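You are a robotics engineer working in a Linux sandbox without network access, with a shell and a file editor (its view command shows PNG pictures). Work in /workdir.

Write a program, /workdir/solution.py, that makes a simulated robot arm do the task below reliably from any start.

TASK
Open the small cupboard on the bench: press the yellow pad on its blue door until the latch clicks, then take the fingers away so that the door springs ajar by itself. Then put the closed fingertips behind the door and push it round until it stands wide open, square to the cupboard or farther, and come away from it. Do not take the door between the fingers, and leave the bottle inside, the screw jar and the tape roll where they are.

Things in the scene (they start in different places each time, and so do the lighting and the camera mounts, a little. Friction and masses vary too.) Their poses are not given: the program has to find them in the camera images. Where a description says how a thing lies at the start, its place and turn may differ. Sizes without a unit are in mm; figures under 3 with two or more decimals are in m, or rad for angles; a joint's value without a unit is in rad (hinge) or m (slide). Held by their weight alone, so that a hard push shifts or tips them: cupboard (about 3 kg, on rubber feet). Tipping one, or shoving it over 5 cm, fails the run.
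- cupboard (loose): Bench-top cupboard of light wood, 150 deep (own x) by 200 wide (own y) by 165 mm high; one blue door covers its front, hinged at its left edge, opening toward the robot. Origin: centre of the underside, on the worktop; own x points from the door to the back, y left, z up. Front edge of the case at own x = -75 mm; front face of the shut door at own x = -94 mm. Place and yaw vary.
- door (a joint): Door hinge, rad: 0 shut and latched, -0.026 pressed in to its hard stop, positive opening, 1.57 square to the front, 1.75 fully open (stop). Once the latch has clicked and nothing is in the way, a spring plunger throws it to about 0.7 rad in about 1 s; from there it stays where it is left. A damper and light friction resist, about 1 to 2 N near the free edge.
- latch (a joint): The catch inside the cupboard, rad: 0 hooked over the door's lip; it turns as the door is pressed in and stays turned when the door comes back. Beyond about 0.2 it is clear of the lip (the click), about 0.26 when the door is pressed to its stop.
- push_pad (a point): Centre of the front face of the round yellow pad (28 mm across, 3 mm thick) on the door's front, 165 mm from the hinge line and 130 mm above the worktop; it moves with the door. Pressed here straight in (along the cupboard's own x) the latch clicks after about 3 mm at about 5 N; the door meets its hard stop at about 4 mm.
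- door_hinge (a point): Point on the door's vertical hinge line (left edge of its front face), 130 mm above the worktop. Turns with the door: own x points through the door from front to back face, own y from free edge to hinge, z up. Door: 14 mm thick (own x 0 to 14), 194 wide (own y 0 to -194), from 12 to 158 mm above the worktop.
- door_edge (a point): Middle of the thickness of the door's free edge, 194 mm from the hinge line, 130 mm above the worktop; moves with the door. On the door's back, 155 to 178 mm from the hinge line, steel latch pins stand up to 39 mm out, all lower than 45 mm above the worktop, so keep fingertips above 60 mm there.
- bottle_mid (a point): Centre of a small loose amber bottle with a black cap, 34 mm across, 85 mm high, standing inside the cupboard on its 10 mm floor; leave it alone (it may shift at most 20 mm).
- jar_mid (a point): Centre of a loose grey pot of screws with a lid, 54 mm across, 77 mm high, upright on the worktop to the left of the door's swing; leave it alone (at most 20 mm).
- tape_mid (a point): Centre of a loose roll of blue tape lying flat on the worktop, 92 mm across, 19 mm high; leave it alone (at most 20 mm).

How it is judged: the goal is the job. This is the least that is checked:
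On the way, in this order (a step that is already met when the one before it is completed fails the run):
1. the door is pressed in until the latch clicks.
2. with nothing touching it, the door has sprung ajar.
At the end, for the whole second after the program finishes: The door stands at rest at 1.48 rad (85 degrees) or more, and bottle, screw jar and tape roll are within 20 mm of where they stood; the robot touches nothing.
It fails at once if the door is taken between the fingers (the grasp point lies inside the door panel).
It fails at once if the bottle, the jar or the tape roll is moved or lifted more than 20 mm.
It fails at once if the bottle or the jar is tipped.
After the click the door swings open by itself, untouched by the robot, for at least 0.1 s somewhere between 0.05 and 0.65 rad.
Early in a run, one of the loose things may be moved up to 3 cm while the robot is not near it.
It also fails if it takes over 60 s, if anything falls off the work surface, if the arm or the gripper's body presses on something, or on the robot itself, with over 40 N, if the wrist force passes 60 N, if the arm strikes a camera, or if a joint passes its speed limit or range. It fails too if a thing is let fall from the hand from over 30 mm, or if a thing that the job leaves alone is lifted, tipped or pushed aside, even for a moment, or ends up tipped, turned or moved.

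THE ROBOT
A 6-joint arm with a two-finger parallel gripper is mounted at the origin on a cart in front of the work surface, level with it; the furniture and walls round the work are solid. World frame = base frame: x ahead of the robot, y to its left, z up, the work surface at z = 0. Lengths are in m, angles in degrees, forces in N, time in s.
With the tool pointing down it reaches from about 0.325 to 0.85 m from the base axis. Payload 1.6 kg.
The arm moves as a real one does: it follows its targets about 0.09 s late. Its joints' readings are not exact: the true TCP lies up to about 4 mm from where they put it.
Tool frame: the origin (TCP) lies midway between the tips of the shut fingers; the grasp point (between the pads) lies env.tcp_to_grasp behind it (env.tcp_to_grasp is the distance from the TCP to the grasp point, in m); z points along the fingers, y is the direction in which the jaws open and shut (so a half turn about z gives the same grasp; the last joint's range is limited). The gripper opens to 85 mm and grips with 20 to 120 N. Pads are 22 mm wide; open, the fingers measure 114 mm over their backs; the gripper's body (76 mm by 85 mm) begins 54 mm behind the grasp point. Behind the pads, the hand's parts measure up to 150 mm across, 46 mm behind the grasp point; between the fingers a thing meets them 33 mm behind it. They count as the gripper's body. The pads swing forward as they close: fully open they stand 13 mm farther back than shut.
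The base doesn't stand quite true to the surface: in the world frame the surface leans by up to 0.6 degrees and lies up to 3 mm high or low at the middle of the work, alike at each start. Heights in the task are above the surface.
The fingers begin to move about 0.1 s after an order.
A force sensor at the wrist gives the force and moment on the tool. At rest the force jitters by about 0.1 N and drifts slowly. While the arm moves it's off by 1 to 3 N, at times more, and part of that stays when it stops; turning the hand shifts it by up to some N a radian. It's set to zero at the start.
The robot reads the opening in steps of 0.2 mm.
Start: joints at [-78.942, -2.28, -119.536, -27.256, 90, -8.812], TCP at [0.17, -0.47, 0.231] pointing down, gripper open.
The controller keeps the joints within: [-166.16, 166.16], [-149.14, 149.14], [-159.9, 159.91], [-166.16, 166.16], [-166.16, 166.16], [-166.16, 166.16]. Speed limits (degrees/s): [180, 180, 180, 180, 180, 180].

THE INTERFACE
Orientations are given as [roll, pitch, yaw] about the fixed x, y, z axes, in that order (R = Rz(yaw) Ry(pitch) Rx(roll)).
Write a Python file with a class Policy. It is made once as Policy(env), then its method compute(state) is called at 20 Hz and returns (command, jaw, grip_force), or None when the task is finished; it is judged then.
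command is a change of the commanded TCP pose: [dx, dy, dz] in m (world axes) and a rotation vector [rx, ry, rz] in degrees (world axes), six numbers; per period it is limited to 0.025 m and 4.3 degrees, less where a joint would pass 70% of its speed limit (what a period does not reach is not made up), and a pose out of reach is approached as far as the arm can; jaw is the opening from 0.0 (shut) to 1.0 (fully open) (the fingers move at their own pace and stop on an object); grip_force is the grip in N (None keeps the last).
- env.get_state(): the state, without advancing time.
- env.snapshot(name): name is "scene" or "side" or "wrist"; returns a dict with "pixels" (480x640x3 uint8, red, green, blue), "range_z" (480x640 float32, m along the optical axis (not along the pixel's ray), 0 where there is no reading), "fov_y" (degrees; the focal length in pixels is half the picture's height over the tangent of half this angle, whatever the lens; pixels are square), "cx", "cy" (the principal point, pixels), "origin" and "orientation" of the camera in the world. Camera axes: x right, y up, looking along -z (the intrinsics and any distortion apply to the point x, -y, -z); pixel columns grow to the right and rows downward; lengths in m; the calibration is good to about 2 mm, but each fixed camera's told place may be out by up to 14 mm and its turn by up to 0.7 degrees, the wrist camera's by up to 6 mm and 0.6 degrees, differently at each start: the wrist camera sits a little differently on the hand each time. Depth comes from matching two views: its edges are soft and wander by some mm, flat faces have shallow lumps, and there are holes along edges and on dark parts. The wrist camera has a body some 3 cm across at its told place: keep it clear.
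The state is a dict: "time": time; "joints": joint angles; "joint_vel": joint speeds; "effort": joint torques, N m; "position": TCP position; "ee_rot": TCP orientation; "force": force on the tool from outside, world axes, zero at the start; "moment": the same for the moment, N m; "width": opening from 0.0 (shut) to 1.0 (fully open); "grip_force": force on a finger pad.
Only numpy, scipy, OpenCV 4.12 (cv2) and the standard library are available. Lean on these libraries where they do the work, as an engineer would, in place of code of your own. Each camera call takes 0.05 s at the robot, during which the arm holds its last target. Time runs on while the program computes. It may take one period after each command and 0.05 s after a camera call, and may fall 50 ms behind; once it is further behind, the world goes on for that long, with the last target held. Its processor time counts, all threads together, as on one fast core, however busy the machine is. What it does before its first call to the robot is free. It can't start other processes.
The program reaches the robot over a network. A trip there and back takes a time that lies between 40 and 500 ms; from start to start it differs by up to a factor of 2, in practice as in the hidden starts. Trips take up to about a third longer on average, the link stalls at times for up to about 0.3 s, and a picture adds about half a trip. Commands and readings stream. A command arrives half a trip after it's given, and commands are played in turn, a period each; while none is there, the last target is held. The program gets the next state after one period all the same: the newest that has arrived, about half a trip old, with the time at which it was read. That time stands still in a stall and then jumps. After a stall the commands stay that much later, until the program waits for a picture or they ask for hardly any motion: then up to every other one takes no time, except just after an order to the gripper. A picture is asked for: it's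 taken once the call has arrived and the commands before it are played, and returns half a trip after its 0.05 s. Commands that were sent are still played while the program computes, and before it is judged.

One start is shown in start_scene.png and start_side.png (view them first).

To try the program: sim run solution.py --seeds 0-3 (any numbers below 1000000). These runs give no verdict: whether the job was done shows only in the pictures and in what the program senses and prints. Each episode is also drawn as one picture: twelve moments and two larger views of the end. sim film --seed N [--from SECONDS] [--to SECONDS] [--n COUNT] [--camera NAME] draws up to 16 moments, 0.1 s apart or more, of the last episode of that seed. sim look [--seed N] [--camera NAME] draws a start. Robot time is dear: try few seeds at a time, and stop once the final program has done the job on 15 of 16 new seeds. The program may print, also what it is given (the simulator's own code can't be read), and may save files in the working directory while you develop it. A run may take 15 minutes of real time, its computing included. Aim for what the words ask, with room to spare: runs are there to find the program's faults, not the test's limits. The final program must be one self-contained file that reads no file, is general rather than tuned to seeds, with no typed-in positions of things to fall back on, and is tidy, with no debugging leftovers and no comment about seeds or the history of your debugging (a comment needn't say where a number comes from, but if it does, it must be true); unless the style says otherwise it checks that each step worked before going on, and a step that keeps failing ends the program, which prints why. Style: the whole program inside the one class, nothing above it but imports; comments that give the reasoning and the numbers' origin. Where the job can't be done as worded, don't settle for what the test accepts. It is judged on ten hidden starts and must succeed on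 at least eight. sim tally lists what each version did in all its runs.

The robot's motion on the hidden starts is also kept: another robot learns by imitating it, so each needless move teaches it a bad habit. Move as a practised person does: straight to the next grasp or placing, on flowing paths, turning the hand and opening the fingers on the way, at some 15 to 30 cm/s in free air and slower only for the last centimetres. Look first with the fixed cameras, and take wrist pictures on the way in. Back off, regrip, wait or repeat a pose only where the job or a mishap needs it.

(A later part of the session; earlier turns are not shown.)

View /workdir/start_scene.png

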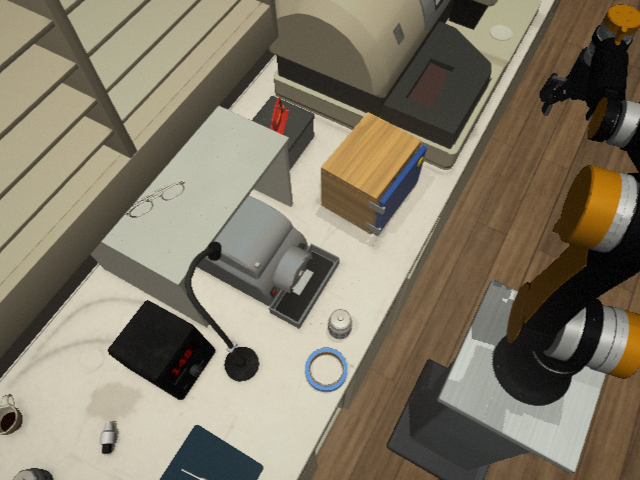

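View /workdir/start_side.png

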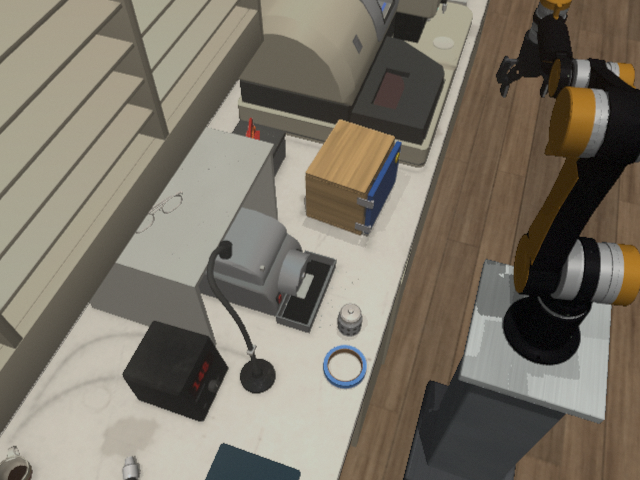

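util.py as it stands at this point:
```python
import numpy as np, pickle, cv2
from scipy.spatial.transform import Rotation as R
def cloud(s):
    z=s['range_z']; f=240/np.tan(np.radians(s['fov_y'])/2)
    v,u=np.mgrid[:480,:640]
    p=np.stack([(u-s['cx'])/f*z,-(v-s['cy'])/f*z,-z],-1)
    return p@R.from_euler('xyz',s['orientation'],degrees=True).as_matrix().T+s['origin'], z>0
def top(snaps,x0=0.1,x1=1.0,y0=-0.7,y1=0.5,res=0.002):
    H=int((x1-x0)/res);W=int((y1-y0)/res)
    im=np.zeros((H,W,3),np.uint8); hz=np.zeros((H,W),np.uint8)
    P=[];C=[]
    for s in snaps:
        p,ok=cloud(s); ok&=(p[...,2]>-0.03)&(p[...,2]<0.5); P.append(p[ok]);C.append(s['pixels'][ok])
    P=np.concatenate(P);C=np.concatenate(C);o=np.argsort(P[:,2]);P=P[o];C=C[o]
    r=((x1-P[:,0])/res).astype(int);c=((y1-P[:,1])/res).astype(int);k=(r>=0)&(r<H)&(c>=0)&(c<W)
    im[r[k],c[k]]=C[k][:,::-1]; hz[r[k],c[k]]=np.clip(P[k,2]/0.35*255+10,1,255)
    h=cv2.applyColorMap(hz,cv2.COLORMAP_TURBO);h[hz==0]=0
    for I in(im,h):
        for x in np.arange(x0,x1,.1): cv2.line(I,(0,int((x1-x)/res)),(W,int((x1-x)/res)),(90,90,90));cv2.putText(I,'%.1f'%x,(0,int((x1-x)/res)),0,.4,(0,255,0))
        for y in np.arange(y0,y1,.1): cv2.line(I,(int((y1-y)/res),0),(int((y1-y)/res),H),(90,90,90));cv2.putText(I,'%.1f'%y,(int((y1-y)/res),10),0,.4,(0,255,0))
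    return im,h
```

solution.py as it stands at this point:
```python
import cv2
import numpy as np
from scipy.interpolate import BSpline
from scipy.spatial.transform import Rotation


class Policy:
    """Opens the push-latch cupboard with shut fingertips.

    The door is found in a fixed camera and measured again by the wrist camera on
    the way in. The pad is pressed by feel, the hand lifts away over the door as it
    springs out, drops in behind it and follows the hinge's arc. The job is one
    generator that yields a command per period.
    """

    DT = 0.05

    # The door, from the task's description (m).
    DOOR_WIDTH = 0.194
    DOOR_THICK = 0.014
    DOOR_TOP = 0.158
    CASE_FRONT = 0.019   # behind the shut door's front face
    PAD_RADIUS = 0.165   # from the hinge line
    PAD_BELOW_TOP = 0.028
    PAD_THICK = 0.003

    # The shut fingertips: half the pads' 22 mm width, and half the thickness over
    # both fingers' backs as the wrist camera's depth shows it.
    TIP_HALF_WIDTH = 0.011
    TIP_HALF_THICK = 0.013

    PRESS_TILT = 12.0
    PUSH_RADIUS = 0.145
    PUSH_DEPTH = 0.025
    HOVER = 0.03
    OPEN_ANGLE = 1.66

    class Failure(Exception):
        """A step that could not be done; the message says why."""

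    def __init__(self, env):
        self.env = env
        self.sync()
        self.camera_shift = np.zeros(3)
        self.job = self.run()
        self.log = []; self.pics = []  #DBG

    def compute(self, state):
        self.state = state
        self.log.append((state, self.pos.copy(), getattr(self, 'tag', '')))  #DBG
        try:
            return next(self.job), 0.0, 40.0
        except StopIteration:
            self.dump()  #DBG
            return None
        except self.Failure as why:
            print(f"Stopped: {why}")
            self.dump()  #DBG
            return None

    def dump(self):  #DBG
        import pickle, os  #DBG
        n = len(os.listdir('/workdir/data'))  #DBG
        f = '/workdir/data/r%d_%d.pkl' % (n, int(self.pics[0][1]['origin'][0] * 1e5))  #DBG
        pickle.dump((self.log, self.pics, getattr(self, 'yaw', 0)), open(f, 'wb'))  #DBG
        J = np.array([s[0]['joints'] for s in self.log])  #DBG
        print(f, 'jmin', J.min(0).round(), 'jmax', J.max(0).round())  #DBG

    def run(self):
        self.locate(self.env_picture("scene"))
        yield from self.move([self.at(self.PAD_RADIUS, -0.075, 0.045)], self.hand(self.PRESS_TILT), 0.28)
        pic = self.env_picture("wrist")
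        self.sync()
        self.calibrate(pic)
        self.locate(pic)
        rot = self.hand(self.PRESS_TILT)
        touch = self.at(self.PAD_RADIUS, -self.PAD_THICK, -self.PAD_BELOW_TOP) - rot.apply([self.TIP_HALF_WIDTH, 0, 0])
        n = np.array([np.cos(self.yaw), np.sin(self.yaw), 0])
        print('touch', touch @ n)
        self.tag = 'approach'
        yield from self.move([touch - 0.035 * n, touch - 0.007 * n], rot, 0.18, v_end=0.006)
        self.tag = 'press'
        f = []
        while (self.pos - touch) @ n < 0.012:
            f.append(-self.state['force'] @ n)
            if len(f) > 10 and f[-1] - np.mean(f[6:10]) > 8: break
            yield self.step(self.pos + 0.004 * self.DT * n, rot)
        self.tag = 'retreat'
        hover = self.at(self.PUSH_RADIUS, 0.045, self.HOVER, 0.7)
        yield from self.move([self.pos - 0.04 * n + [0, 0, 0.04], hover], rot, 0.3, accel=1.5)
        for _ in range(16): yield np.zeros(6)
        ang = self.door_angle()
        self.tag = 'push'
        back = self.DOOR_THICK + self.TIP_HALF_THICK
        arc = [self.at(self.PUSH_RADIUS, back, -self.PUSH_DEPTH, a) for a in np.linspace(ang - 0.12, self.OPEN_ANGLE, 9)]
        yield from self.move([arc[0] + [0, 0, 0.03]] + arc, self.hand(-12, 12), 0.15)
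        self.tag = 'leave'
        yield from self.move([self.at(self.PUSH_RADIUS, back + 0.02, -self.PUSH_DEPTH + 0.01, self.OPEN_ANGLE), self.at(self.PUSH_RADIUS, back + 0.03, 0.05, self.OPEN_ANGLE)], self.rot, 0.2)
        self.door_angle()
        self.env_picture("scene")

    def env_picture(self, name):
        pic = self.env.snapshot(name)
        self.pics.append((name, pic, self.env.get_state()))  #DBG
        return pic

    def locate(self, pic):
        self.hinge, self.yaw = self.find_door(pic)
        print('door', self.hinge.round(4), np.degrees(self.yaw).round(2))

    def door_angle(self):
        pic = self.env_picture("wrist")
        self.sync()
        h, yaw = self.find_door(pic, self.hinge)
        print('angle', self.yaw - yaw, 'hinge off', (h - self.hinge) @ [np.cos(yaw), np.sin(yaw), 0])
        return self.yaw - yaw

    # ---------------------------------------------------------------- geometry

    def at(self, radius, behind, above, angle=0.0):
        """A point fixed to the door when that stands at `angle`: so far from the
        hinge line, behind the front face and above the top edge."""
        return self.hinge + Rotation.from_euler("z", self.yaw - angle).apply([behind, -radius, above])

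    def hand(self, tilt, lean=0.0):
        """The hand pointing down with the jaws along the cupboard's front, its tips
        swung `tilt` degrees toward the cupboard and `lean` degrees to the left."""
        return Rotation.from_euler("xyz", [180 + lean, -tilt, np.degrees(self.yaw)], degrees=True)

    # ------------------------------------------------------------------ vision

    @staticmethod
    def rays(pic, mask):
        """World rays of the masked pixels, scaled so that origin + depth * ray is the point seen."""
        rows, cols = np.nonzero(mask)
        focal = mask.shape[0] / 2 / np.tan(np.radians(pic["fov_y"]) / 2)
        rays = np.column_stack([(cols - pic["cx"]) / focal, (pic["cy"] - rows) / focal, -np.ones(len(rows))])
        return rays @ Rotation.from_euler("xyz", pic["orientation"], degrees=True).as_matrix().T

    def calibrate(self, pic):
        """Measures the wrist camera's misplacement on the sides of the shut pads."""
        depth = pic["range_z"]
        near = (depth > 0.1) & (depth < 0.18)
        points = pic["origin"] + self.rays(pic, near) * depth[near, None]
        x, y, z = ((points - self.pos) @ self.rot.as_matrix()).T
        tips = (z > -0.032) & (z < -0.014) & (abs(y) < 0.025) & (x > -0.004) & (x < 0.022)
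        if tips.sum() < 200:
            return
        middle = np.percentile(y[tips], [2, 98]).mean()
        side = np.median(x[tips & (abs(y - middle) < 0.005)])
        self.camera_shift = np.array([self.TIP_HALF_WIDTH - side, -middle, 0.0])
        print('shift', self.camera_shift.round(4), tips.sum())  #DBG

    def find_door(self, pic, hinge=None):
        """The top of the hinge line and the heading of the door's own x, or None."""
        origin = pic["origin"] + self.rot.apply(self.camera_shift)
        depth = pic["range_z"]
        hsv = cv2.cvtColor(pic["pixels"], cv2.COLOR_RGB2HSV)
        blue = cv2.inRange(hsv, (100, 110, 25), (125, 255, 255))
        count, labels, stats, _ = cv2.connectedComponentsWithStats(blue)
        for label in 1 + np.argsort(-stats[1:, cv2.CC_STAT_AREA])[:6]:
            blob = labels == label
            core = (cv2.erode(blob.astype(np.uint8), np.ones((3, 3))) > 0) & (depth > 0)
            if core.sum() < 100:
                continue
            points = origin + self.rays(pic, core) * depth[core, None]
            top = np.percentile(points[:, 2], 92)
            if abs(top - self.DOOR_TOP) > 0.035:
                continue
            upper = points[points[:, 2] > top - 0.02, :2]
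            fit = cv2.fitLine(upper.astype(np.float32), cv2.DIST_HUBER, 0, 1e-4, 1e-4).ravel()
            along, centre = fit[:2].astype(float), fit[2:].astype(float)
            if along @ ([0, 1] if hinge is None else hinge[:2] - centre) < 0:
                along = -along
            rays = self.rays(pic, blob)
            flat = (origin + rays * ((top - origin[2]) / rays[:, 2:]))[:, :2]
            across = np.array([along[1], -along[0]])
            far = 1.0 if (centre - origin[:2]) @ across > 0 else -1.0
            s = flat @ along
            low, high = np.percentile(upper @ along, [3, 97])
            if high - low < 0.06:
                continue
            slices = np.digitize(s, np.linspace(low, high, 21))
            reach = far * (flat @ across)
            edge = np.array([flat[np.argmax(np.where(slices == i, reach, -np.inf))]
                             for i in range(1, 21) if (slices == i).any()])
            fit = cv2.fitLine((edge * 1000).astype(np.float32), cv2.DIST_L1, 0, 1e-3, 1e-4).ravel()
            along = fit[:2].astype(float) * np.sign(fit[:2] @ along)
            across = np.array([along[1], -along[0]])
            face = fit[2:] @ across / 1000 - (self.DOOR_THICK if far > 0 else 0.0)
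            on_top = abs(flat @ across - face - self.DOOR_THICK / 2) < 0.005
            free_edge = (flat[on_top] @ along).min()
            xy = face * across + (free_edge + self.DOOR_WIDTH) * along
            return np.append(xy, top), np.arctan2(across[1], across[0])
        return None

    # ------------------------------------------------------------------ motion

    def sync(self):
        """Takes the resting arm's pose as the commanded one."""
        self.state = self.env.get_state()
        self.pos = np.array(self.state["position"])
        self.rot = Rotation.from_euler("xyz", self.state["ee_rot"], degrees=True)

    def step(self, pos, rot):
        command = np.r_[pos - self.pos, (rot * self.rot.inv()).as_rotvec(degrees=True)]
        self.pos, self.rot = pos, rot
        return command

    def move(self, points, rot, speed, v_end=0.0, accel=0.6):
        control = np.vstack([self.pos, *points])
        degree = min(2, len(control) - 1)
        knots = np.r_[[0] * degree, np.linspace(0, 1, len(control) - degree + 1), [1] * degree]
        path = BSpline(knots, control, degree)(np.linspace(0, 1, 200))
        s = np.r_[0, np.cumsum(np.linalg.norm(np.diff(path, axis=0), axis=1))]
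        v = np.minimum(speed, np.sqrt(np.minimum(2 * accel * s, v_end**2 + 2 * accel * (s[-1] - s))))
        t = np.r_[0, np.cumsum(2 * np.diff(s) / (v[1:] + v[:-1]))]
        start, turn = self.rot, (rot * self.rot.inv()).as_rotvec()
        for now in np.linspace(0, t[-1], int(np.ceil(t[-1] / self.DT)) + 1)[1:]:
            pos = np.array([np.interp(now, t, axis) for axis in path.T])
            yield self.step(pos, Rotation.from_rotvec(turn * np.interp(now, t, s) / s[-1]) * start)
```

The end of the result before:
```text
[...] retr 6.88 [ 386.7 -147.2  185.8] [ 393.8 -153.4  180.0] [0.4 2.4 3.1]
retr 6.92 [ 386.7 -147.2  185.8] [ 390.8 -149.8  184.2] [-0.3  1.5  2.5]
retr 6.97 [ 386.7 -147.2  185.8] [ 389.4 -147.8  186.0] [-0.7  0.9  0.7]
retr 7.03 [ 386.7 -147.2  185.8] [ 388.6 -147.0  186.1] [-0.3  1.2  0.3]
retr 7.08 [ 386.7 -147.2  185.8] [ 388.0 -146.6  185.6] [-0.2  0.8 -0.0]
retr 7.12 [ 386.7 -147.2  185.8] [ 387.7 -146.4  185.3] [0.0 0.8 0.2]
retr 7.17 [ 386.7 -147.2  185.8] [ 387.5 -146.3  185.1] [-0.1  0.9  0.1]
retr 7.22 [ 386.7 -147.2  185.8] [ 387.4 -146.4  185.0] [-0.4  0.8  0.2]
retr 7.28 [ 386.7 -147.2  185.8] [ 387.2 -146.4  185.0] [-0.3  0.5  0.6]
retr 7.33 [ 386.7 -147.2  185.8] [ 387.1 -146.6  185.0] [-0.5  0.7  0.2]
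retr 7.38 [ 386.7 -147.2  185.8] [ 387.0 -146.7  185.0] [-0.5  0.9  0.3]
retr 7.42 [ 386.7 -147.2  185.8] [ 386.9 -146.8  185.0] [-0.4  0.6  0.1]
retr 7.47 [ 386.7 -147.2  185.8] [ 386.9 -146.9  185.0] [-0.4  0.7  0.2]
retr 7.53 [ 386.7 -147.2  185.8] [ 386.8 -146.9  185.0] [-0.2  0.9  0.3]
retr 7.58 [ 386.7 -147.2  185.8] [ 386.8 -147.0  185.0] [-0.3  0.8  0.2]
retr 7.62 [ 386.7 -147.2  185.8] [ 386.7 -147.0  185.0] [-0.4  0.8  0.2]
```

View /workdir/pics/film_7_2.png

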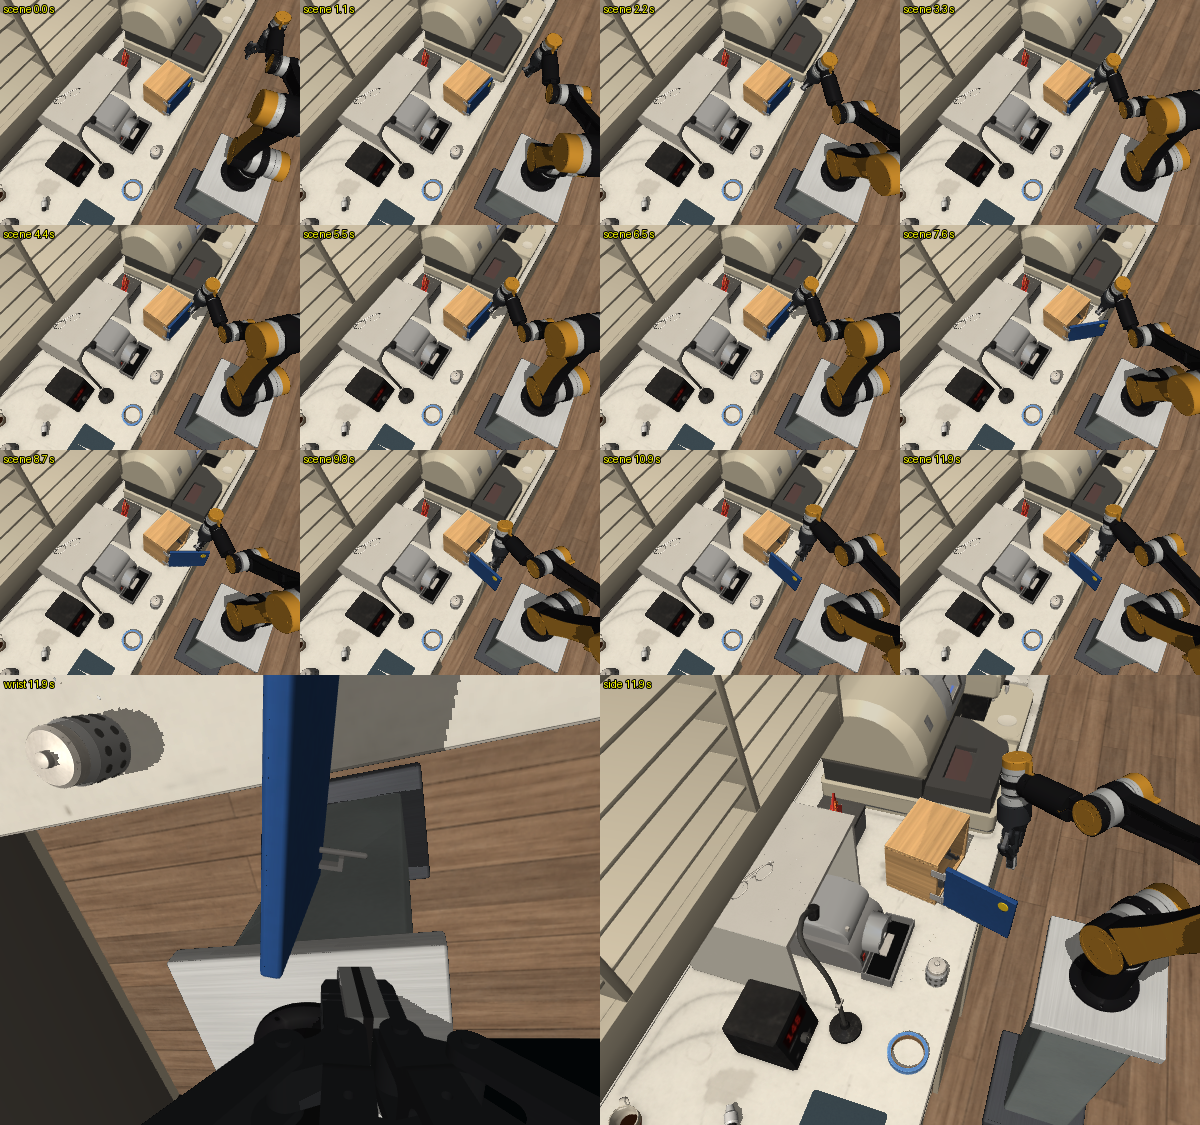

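```bash
cd /workdir; cat > off2.py <<'E'
from util import *
import glob
from solution import Policy
np.set_printoptions(precision=4,suppress=True)
class Env:
    def __init__(s,st): s.st=st
    def get_state(s): return s.st
rows=[]
for f in sorted(glob.glob('data/r*')):
    l,p,yaw=pickle.load(open(f,'rb'))
    _,a,st=p[1];P=Policy(Env(st));P.calibrate(a);P.locate(a);sh=P.camera_shift
    Z=R.from_euler('z',P.yaw).as_matrix()
    C,ok=cloud(a);C=(C+P.rot.apply(sh)-P.hinge)@Z
    hsv=cv2.cvtColor(a['pixels'],cv2.COLOR_RGB2HSV)
    y=(cv2.inRange(hsv,(23,170,60),(35,255,255))>0)&ok
    print('pad',np.median(C[y],0),np.percentile(C[y][:,1],[1,99]))
    b=(cv2.inRange(hsv,(100,110,25),(125,255,255))>0)&ok&(C[...,2]>-.004)
    print('blue',np.percentile(C[b][:,:2],[.3,99.7],axis=0).T)
    for k in(2,3):
        _,a,st=p[k];Q=Policy(Env(st));Q.camera_shift=sh;h,yw=Q.find_door(a,P.hinge);print(h,P.yaw-yw,(h-P.hinge)@Z)
    rows.append(np.hstack([q[1]['pixels'][...,::-1] for q in p[1:4]]))
    i=[s[2] for s in l].index('approach')
    for s in l[i-3:i+1]: print(s[0]['time'],s[0]['position'],s[1],s[0]['force'])
    print(p[1][2]['time'],p[1][2]['position'])
cv2.imwrite('u.png',np.vstack(rows))
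E
python3 off2.py
```

View /workdir/u.png

```bash
cd /workdir; sim film --seed 2 --from 6.3 --to 7.8 --n 16 --camera wrist
```

```text
shift [0.0043 0.003  0.    ] 2323
door [ 0.4708 -0.072   0.1584] 10.84
pad [-0.0004 -0.1668 -0.0188] [-0.179  -0.1559]
blue [[ 0.0013  0.0144]
 [-0.1935 -0.0058]]
[ 0.4922 -0.0399  0.1586] 0.6637014483307353 [0.0271 0.0276 0.0001]
[ 0.4756 -0.0784  0.1589] 1.6899741513293427 [ 0.0035 -0.0072  0.0005]
1.8 [ 0.4209 -0.2594  0.196 ] [ 0.4349 -0.2485  0.1934] [-0.2053  4.4531  1.7871]
1.8417 [ 0.4256 -0.2556  0.1954] [ 0.4363 -0.2474  0.1932] [0.9408 3.9251 2.5327]
1.9 [ 0.4308 -0.2514  0.1947] [ 0.4372 -0.2467  0.1931] [0.9507 3.9362 1.4225]
2.15 [ 0.4379 -0.2466  0.1937] [ 0.4379 -0.2465  0.193 ] [0.2236 3.2206 0.2472]
2.1 [ 0.4378 -0.2465  0.1937]
shift [ 0.0056 -0.0028  0.    ] 2200
door [ 0.436  -0.0929  0.1558] -11.08
pad [-0.0012 -0.1654 -0.0201] [-0.1788 -0.1536]
blue [[ 0.0011  0.0146]
 [-0.1932 -0.0038]]
[ 0.4672 -0.0715  0.1563] 0.6817749282412287 [0.0265 0.0269 0.0005]
[ 0.4359 -0.0982  0.1569] 1.6818131691923366 [ 0.0009 -0.0052  0.0011]
1.575 [ 0.3167 -0.2435  0.192 ] [ 0.3248 -0.2291  0.1884] [-0.3478  2.0086  0.153 ]
1.625 [ 0.3204 -0.2379  0.1912] [ 0.3258 -0.2275  0.1882] [ 0.6921  0.9147 -0.9367]
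1.675 [ 0.3233 -0.2335  0.1908] [ 0.3263 -0.2267  0.188 ] [ 0.353   1.3565 -0.1559]
1.975 [ 0.3273 -0.227   0.1889] [ 0.3275 -0.2273  0.1886] [-0.2698  0.8629 -0.0564]
1.85 [ 0.3272 -0.2271  0.1892]
```

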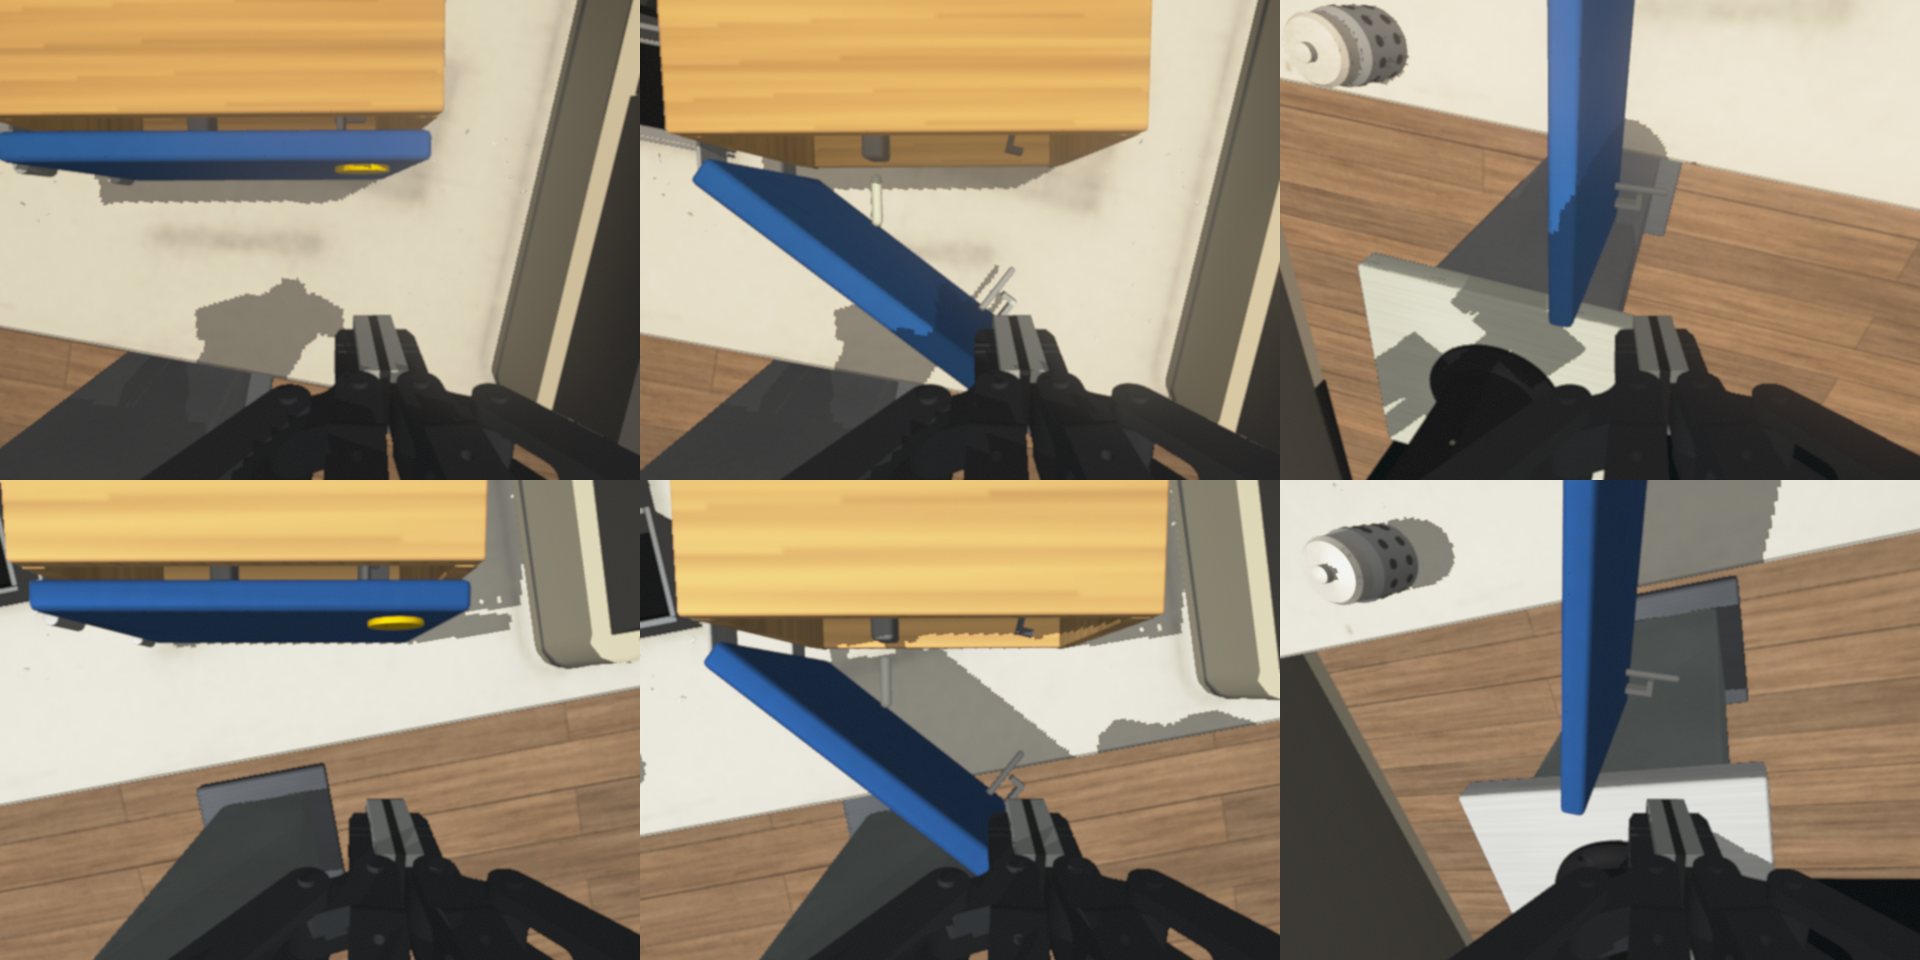

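```text
picture: /workdir/pics/part_0_2.png
```

View /workdir/pics/part_0_2.png

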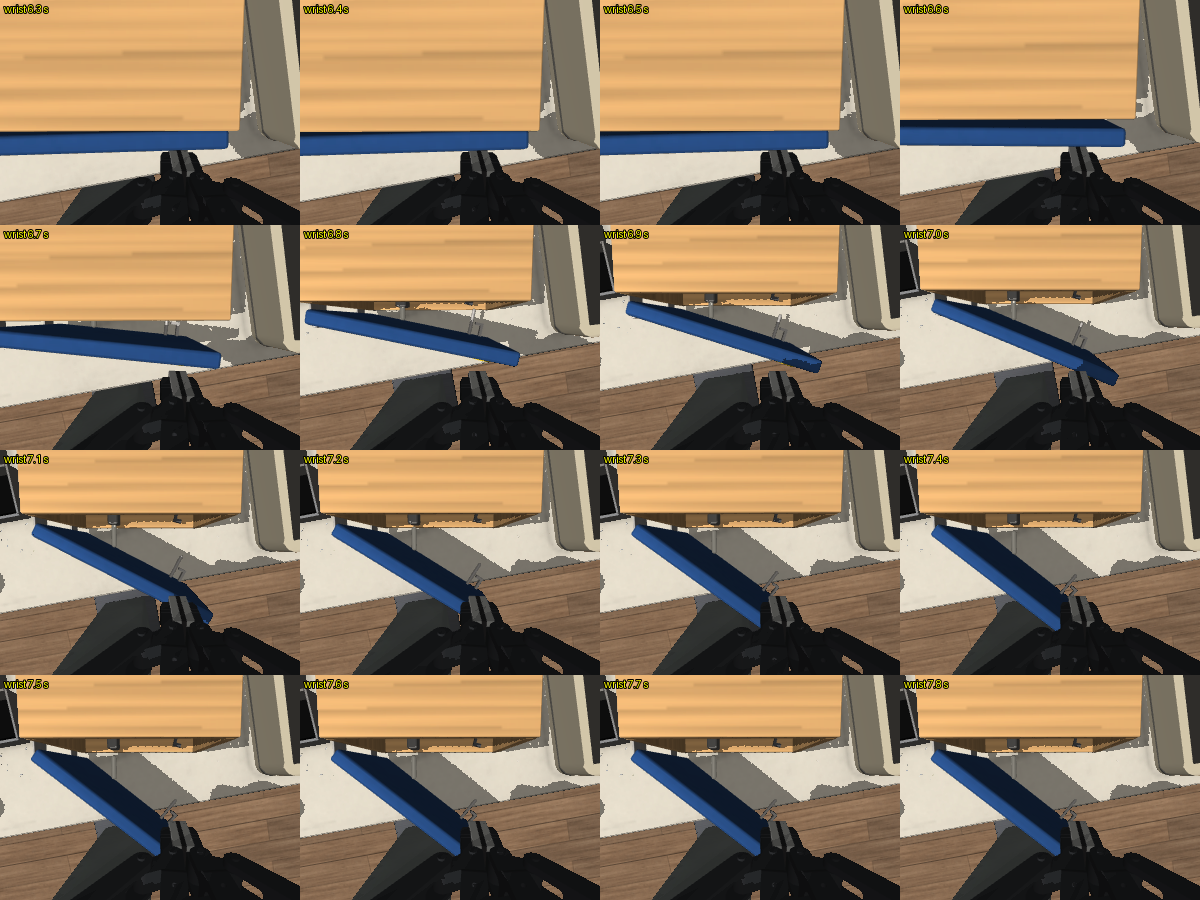

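```bash
cd /workdir; cat > solution.py <<'E'
import cv2
import numpy as np
from scipy.interpolate import BSpline
from scipy.spatial.transform import Rotation


class Policy:
    """Opens the push-latch cupboard with shut fingertips.

    The door is found by a fixed camera and measured again by the wrist camera on
    the way in. The pad is pressed by feel; the hand lifts away over the door as it
    springs out, drops in behind it and follows the hinge's arc. The whole job is a
    generator that yields one command per period. Lengths are in m, forces in N,
    door angles in rad and hand angles in degrees.
    """

    PERIOD = 0.05
    TRIES = 3

    # The door, from the task's description.
    DOOR_WIDTH = 0.194
    DOOR_THICK = 0.014
    DOOR_TOP = 0.158
    PAD_RADIUS = 0.165       # from the hinge line
    PAD_BELOW_TOP = 0.028
    PAD_THICK = 0.003
    SPRUNG_ANGLE = 0.7
    SQUARE_ANGLE = np.pi / 2

    # The shut fingertips: half the pads' 22 mm width, and half the thickness over
    # both fingers' backs as the wrist camera's depth shows it.
    TIP_HALF_WIDTH = 0.011
    TIP_HALF_THICK = 0.013

    # Tilted this much, only the tips' edge meets the pad. Much more would fold the
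    # elbow to its limit when the cupboard stands near.
    PRESS_TILT = 12.0
    # The press as the wrist feels it: 1.5 N for 2 mm, a step to 5 N where the door
    # meets the catch, 2.9 mm more at 5 N, then the hard stop at about 8 N per mm.
    # Some 15 N at the pad's height would begin to tip the 3 kg cupboard.
    CATCH_FORCE = 3.2
    CATCH_TRAVEL = 0.0029
    STOP_FORCE = 7.5
    PRESS_SPEED = 0.012
    CREEP_SPEED = 0.002

    # The push: well inside the free edge, and so shallow that only the straight
    # 40 mm of the fingers reach below the door's top, far above the latch pins.
    PUSH_RADIUS = 0.145
    PUSH_DEPTH = 0.025
    PUSH_BEHIND = DOOR_THICK + TIP_HALF_THICK
    ENTRY_GAP = 0.14         # rad short of the door: 20 mm of room on the way down
    ROOM_ANGLE = 0.45        # from here on the tips also clear the case by 15 mm
    OPEN_ANGLE = 1.645       # about midway between square and the stop at 1.75
    # The open door's end comes close to the arm's base. The hand leans outward and
    # away from the door during the push, which keeps the elbow off its limit.
    PUSH_TILT = -12.0
    PUSH_LEAN = 12.0

    BUMP_FORCE = 10.0        # well above the sensor's error in motion plus the door's drag
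    TURN_RATE = 70.0         # degrees/s; the controller passes up to 86

    class Failure(Exception):
        """A step that could not be done; the message says why."""

    def __init__(self, env):
        self.env = env
        self.hinge = None                   # top of the door's hinge line
        self.yaw = None                     # heading of the cupboard's own x
        self.camera_shift = np.zeros(3)     # wrist camera's true less told place, tool axes
        self.sync()
        self.job = self.run()

    def compute(self, state):
        self.state = state
        try:
            return next(self.job), 0.0, 40.0    # the fingers shut on the way and stay shut
        except StopIteration:
            return None
        except self.Failure as why:
            print(f"Stopped: {why}.")
            return None

    # ----------------------------------------------------------------- the job

    def run(self):
        self.find_cupboard()
        angle = yield from self.unlatch()
        print(f"The door sprang to {angle:.2f} rad.")
        angle = yield from self.open_wide(angle)
        print(f"The door stands open at {angle:.2f} rad.")

    def find_cupboard(self):
        """A first estimate, good to some 2 cm: enough to aim the wrist camera."""
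        for camera in ("scene", "side"):
            door = self.find_door(self.env.snapshot(camera))
            if door is not None:
                self.hinge, self.yaw = door
                self.hinge[2] = self.DOOR_TOP   # better known than the fixed cameras tell it
                return
        raise self.Failure("neither fixed camera sees the blue door")

    def unlatch(self):
        """Presses until the door springs ajar, and returns its angle."""
        for attempt in range(self.TRIES):
            yield from self.measure_shut_door()
            yield from self.press(extra=0.001 * attempt)
            yield from self.release()
            angle = yield from self.watch_swing()
            if angle > self.ROOM_ANGLE:
                return angle
            if angle > 0.08:
                raise self.Failure(f"the door stuck at {angle:.2f} rad, too little to get behind it")
        raise self.Failure(f"the latch still holds after {self.TRIES} presses")

    def measure_shut_door(self):
        """Goes to just above and before the pad and measures the door from there."""
        def viewpoint():
            # The door's top is then midway between the fingers and the picture's edge.
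            return self.at(self.PAD_RADIUS, -0.06, 0.045)

        for _ in range(self.TRIES):
            if not (yield from self.move([viewpoint()], self.hand(self.PRESS_TILT), 0.28)):
                raise self.Failure("the hand met something on its way to the cupboard")
            door = self.find_door(self.wrist_picture(calibrate=True))
            if door is None:
                self.find_cupboard()
                continue
            self.hinge, self.yaw = door
            # From farther off than this, part of the door may have been out of view.
            if np.linalg.norm((viewpoint() - self.pos)[:2]) < 0.05:
                return
        raise self.Failure("the wrist camera gets no good view of the door")

    def press(self, extra):
        """Presses the pad to the door's hard stop; `extra` allows a repeat to go deeper."""
        inward = self.inward()
        hand = self.hand(self.PRESS_TILT)
        touch = (self.at(self.PAD_RADIUS, -self.PAD_THICK, -self.PAD_BELOW_TOP)
                 - hand.apply([self.TIP_HALF_WIDTH, 0, 0]))
        idle = [-self.state["force"] @ inward]
        approach = [touch - 0.03 * inward, touch - 0.005 * inward]
        if not (yield from self.move(approach, hand, 0.18, end_speed=self.PRESS_SPEED)):
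            return

        # Depths count from the expected touch. Readings are late and may stall, so
        # the target never runs more than the catch's travel ahead of the deepest
        # place known to lie before the catch; from there on it only creeps.
        before_catch, on_catch = -0.002, None
        while (target := (self.pos - touch) @ inward) < 0.016:
            depth = (self.state["position"] - touch) @ inward
            reading = -self.state["force"] @ inward
            force = reading - np.median(idle)
            if force < self.CATCH_FORCE:
                before_catch, on_catch = max(before_catch, depth), None
                if -0.008 < depth < -0.001:
                    idle.append(reading)        # the sensor's zero moves with each motion
            elif on_catch is None:
                on_catch = depth
            # The arm goes on a little after the reading, hence 0.4 mm short.
            bottomed = on_catch is not None and depth - on_catch > self.CATCH_TRAVEL - 0.0004 + extra
            if bottomed or force > self.STOP_FORCE + 2000 * extra:
                return
            # 0.3 mm for the arm's give; the stop is not expected beyond 7 mm.
            lead = min(before_catch + self.CATCH_TRAVEL + 0.0003, 0.007) - target
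            advance = np.clip(lead, self.CREEP_SPEED * self.PERIOD, self.PRESS_SPEED * self.PERIOD)
            yield self.step(self.pos + advance * inward, hand)

    def release(self):
        """Back and up, faster than the door follows (0.15 m/s at the pad), ending
        above the place where the tips will go down behind it."""
        away = self.pos - 0.04 * self.inward() + [0, 0, 0.04]
        above = self.at(self.PUSH_RADIUS, self.PUSH_BEHIND, 0.03, self.SPRUNG_ANGLE - self.ENTRY_GAP)
        yield from self.move([away, above], self.rot, 0.3, accel=1.5, guarded=False)

    def watch_swing(self):
        """The door's angle once it has swung out far enough, or has stopped short."""
        angle = -1.0
        for _ in range(5):
            for _ in range(5):      # with the release, this fills the swing's 0.9 s
                yield np.zeros(6)
            last, angle = angle, self.door_angle()
            if angle > self.ROOM_ANGLE or angle - last < 0.02:
                break
        return angle

    def open_wide(self, angle):
        """Pushes the door round from `angle`, comes away, and returns the angle reached."""
        for _ in range(self.TRIES):
            arc = [self.at(self.PUSH_RADIUS, self.PUSH_BEHIND, -self.PUSH_DEPTH, a)
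                   for a in np.linspace(angle - self.ENTRY_GAP, self.OPEN_ANGLE, 9)]
            entry = arc[0] + [0, 0, self.PUSH_DEPTH + 0.01]
            yield from self.move([entry, *arc], self.hand(self.PUSH_TILT, self.PUSH_LEAN), 0.15)

            # Off the door's back first, so that the rising fingers do not drag it.
            spoke = self.pos - self.hinge
            off = np.cross([0, 0, 1], spoke) / np.linalg.norm(spoke[:2])
            clear = self.pos + 0.04 * off
            clear[2] = self.hinge[2] + 0.06
            yield from self.move([self.pos + 0.025 * off + [0, 0, 0.01], clear], self.rot, 0.2, guarded=False)

            angle = self.door_angle()
            if angle >= self.SQUARE_ANGLE:
                return angle
        raise self.Failure(f"the door stands at only {angle:.2f} rad after {self.TRIES} pushes")

    # ---------------------------------------------------------------- geometry

    def inward(self, angle=0.0):
        """The direction from the door's front face to its back when it stands at `angle`."""
        return np.array([np.cos(self.yaw - angle), np.sin(self.yaw - angle), 0.0])

    def at(self, radius, behind, above, angle=0.0):
        """A point fixed to the door when it stands at `angle`: so far from the hinge
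        line, behind the front face and above the top edge."""
        return self.hinge + Rotation.from_euler("z", self.yaw - angle).apply([behind, -radius, above])

    def hand(self, tilt, lean=0.0):
        """The hand pointing down with the jaws along the cupboard's front, its tips
        swung by `tilt` toward the cupboard and by `lean` to the left."""
        return Rotation.from_euler("xyz", [180 + lean, -tilt, np.degrees(self.yaw)], degrees=True)

    # ------------------------------------------------------------------ vision

    @staticmethod
    def rays(picture, mask):
        """World rays of the masked pixels, such that origin + depth * ray is the point seen."""
        rows, cols = np.nonzero(mask)
        focal = mask.shape[0] / 2 / np.tan(np.radians(picture["fov_y"]) / 2)
        rays = np.column_stack([(cols - picture["cx"]) / focal, (picture["cy"] - rows) / focal,
                                -np.ones(len(rows))])
        return rays @ Rotation.from_euler("xyz", picture["orientation"], degrees=True).as_matrix().T

    def wrist_picture(self, calibrate=False):
        """A picture from the resting hand, with the camera's place corrected."""
        picture = dict(self.env.snapshot("wrist"))
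        self.sync()
        if calibrate:
            self.calibrate(picture)
        picture["origin"] = picture["origin"] + self.rot.apply(self.camera_shift)
        return picture

    def calibrate(self, picture):
        """Finds the wrist camera's misplacement from the sides of the shut pads, whose
        place on the hand is known. If they do not show, the told place stands."""
        if self.state["width"] > 0.05:
            raise self.Failure("the fingers did not shut")
        depth = picture["range_z"]
        near = (depth > 0.1) & (depth < 0.18)
        points = picture["origin"] + self.rays(picture, near) * depth[near, None]
        x, y, z = ((points - self.pos) @ self.rot.as_matrix()).T
        # A band across the middle of the pads, away from the depth's soft edges.
        band = (z > -0.032) & (z < -0.014) & (abs(y) < 0.025) & (abs(x - 0.009) < 0.013)
        if band.sum() > 500:
            middle = np.percentile(y[band], [2, 98]).mean()
            side = np.median(x[band & (abs(y - middle) < 0.005)])
            self.camera_shift = np.array([self.TIP_HALF_WIDTH - side, -middle, 0.0])

    def door_angle(self):
        """Measures the door's angle, and shifts the hinge onto the line of the door as seen."""
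        for _ in range(self.TRIES):
            door = self.find_door(self.wrist_picture(), self.hinge)
            if door is not None:
                hinge, heading = door
                angle = (self.yaw - heading + np.pi) % (2 * np.pi) - np.pi
                inward = self.inward(angle)
                self.hinge = self.hinge + ((hinge - self.hinge) @ inward) * inward
                return angle
        raise self.Failure("the wrist camera has lost sight of the door")

    def find_door(self, picture, hinge=None):
        """The top of the door's hinge line and the heading of its own x, or None.

        The door is the largest blue patch whose top is a strip at the door's height.
        Its hinge end is the one toward `hinge`, or the left one if none is given.
        """
        origin, depth = picture["origin"], picture["range_z"]
        hsv = cv2.cvtColor(picture["pixels"], cv2.COLOR_RGB2HSV)
        blue = cv2.inRange(hsv, (100, 110, 25), (125, 255, 255))
        _, labels, stats, _ = cv2.connectedComponentsWithStats(blue)
        for label in 1 + np.argsort(-stats[1:, cv2.CC_STAT_AREA])[:6]:
            patch = labels == label
            core = (cv2.erode(patch.astype(np.uint8), np.ones((3, 3))) > 0) & (depth > 0)
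            if core.sum() < 100:
                continue
            points = origin + self.rays(picture, core) * depth[core, None]
            top = np.percentile(points[:, 2], 92)
            if abs(top - self.DOOR_TOP) > 0.035:    # a fixed camera may be 25 mm out in height
                continue
            strip = points[points[:, 2] > top - 0.02, :2]
            centre, along = self.fit_line(strip)
            if along @ ([0, 1] if hinge is None else hinge[:2] - centre) < 0:
                along = -along
            low, high = np.percentile(strip @ along, [3, 97])
            if not 0.06 < high - low < 0.25:
                continue

            # Colour edges are sharper than the depth's. Cast onto the level of the top,
            # the patch's side away from the camera is a true edge of the top, as is
            # its free end; the upright face falls toward the camera.
            rays = self.rays(picture, patch)
            outline = (origin + rays * ((top - origin[2]) / rays[:, 2:]))[:, :2]
            across = np.array([along[1], -along[0]])
            from_front = (centre - origin[:2]) @ across > 0
            farness = outline @ (across if from_front else -across)
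            slices = np.digitize(outline @ along, np.linspace(low, high, 21))
            edge = [outline[np.argmax(np.where(slices == i, farness, -np.inf))]
                    for i in np.unique(slices) if 0 < i < 21]
            centre, direction = self.fit_line(np.array(edge))
            along = direction * np.sign(direction @ along)
            across = np.array([along[1], -along[0]])
            face = centre @ across - (self.DOOR_THICK if from_front else 0.0)
            on_top = abs(outline @ across - face - self.DOOR_THICK / 2) < 0.005
            if on_top.any():
                free_end = (outline[on_top] @ along).min()
                place = face * across + (free_end + self.DOOR_WIDTH) * along
                return np.append(place, top), np.arctan2(across[1], across[0])
        return None

    @staticmethod
    def fit_line(points):
        """A point on, and the direction of, a line through 2D points with outliers."""
        line = cv2.fitLine((points * 1000).astype(np.float32), cv2.DIST_L1, 0, 1e-2, 1e-4)
        line = line.ravel().astype(float)
        return line[2:] / 1000, line[:2]

    # ------------------------------------------------------------------ motion

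    def sync(self):
        """Takes the resting arm's pose as the commanded one, so that no error adds up."""
        self.state = self.env.get_state()
        self.pos = np.array(self.state["position"])
        self.rot = Rotation.from_euler("xyz", self.state["ee_rot"], degrees=True)

    def step(self, pos, rot):
        """The command that takes the target to this pose."""
        command = np.r_[pos - self.pos, (rot * self.rot.inv()).as_rotvec(degrees=True)]
        self.pos, self.rot = pos, rot
        return command

    def move(self, points, rot, speed, end_speed=0.0, accel=0.6, brake=0.6, guarded=True):
        """Flows past `points` to the last of them, turning to `rot` on the way.
        A guarded move ends early and returns False if the hand bumps into something."""
        control = np.vstack([self.pos, *points])
        degree = min(2, len(control) - 1)
        knots = np.r_[[0] * degree, np.linspace(0, 1, len(control) - degree + 1), [1] * degree]
        path = BSpline(knots, control, degree)(np.linspace(0, 1, 200))
        s = np.r_[0, np.cumsum(np.linalg.norm(np.diff(path, axis=0), axis=1) + 1e-9)]

        start, turn = self.rot, (rot * self.rot.inv()).as_rotvec(degrees=True)
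        speed = min(speed, self.TURN_RATE * s[-1] / (np.linalg.norm(turn) + 1e-9))
        v = np.minimum(speed, np.sqrt(np.minimum(2 * accel * s, end_speed**2 + 2 * brake * (s[-1] - s))))
        t = np.r_[0, np.cumsum(2 * np.diff(s) / (v[1:] + v[:-1]))]

        idle = self.state["force"]
        for now in np.linspace(0, t[-1], int(np.ceil(t[-1] / self.PERIOD)) + 1)[1:]:
            if guarded and np.linalg.norm(self.state["force"] - idle) > self.BUMP_FORCE:
                return False
            pos = np.array([np.interp(now, t, axis) for axis in path.T])
            share = np.interp(now, t, s) / s[-1]
            yield self.step(pos, Rotation.from_rotvec(share * turn, degrees=True) * start)
        return True
E
cat > tail.py <<'E'


Base = Policy
class Policy(Base):
    def __init__(s, env):
        s.log=[]; s.pics=[]; s.tag=''; s.notes=[]
        super().__init__(env)
    def compute(s, st):
        s.log.append((st, s.pos.copy(), s.tag))
        r = super().compute(st)
        if r is None:
            import pickle
            f='/workdir/data/v_%d.pkl'%int(s.pics[0][1]['origin'][0]*1e5)
            pickle.dump((s.log,s.pics,s.yaw),open(f,'wb'))
            J=np.array([x[0]['joints'] for x in s.log]); n=s.inward()
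            pr=[x[0] for x in s.log if x[2]=='press']; al=[x[0] for x in s.log if x[2] in('press','release')]
            F=np.array([-x['force']@n for x in al])-s.f0
            d=np.array([x['position']@n for x in al])*1000-s.t0*1000
            c=d[np.argmax((F>3.2)&(d>-2))]
            pu=np.array([x[0]['force'] for x in s.log if x[2]=='open_wide'] or [[0,0,0]])
            print(f,'j2min %.0f j3min %.0f'%(J[:,1].min(),J[:,2].min()),'| catch at %.1f, past %.1f, Fmax %.1f'%(c,d.max()-c,F.max()),'| push dF %.1f'%np.linalg.norm(pu-pu[0],axis=1).max())
            print(' '.join(s.notes))
        return r
    def find_door(s,p,h=None):
        s.pics.append(('',p,s.state)); r=super().find_door(p,h)
        s.notes.append('None' if r is None else '[%.0f %.0f %.0f %.1f]'%(*(r[0]*1000),np.degrees(r[1])) if h is None else '(off %.1f)'%(1000*(r[0]-h)@[np.cos(r[1]),np.sin(r[1]),0]))
        return r
    def press(s,extra):
        s.tag='press'; s.f0=-s.state['force']@s.inward()
        s.t0=(s.at(s.PAD_RADIUS,-s.PAD_THICK,0)-s.hand(s.PRESS_TILT).apply([s.TIP_HALF_WIDTH,0,0]))@s.inward()
        yield from super().press(extra); s.tag='release'
    def open_wide(s,a):
        s.tag='open_wide'
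        return (yield from super().open_wide(a))
E
cat solution.py tail.py > dev.py; sim run dev.py --seeds 0,3,4,5
```

```text
seed 0: ran (10.06 s, 0.17 s of it while the program computed)
  peaks (forces smoothed over 0.04 s; joint_speed as a share of its limit): {'wrist_N': 11.24, 'joint_speed': 0.32}
  printed:
    The door sprang to 0.64 rad.
    The door stands open at 1.65 rad.
    /workdir/data/v_24929.pkl j2min -21 j3min -144 | catch at 4.4, past 2.7, Fmax 9.7 | push dF 3.4
    [459 -87 160 -12.8] [472 -87 159 -12.6] (off 3.6) (off 3.7)
seed 3: ran (9.78 s, 0.17 s of it while the program computed)
  peaks (forces smoothed over 0.04 s; joint_speed as a share of its limit): {'wrist_N': 8.04, 'joint_speed': 0.24}
  printed:
    The door sprang to 0.64 rad.
    The door stands open at 1.65 rad.
    /workdir/data/v_25426.pkl j2min -6 j3min -130 | catch at 3.4, past 2.5, Fmax 5.6 | push dF 3.0
    [503 -149 158 2.0] [499 -149 160 1.7] (off 3.7) (off 3.9)
seed 4: ran (9.66 s, 0.17 s of it while the program computed)
  peaks (forces smoothed over 0.04 s; joint_speed as a share of its limit): {'wrist_N': 10.13, 'joint_speed': 0.25}
  printed:
    The door sprang to 0.63 rad.
    The door stands open at 1.64 rad.
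    /workdir/data/v_26003.pkl j2min -7 j3min -132 | catch at 2.3, past 2.9, Fmax 8.6 | push dF 3.6
    [544 -98 161 -10.2] [552 -98 152 -10.9] (off 3.5) (off 1.9)
seed 5: ran (9.7 s, 0.16 s of it while the program computed)
  peaks (forces smoothed over 0.04 s; joint_speed as a share of its limit): {'wrist_N': 7.11, 'joint_speed': 0.25}
  printed:
    The door sprang to 0.62 rad.
    The door stands open at 1.64 rad.
    /workdir/data/v_25999.pkl j2min -13 j3min -138 | catch at 1.0, past 2.9, Fmax 7.2 | push dF 3.5
    [430 -164 154 10.2] [425 -151 155 8.7] (off 2.5) (off 2.9)
seed 0 drawn, picture: /workdir/pics/film_11_0.png
seed 3 drawn, picture: /workdir/pics/film_11_3.png
seed 4 drawn, picture: /workdir/pics/film_11_4.png
seed 5 drawn, picture: /workdir/pics/film_11_5.png
4 run
```

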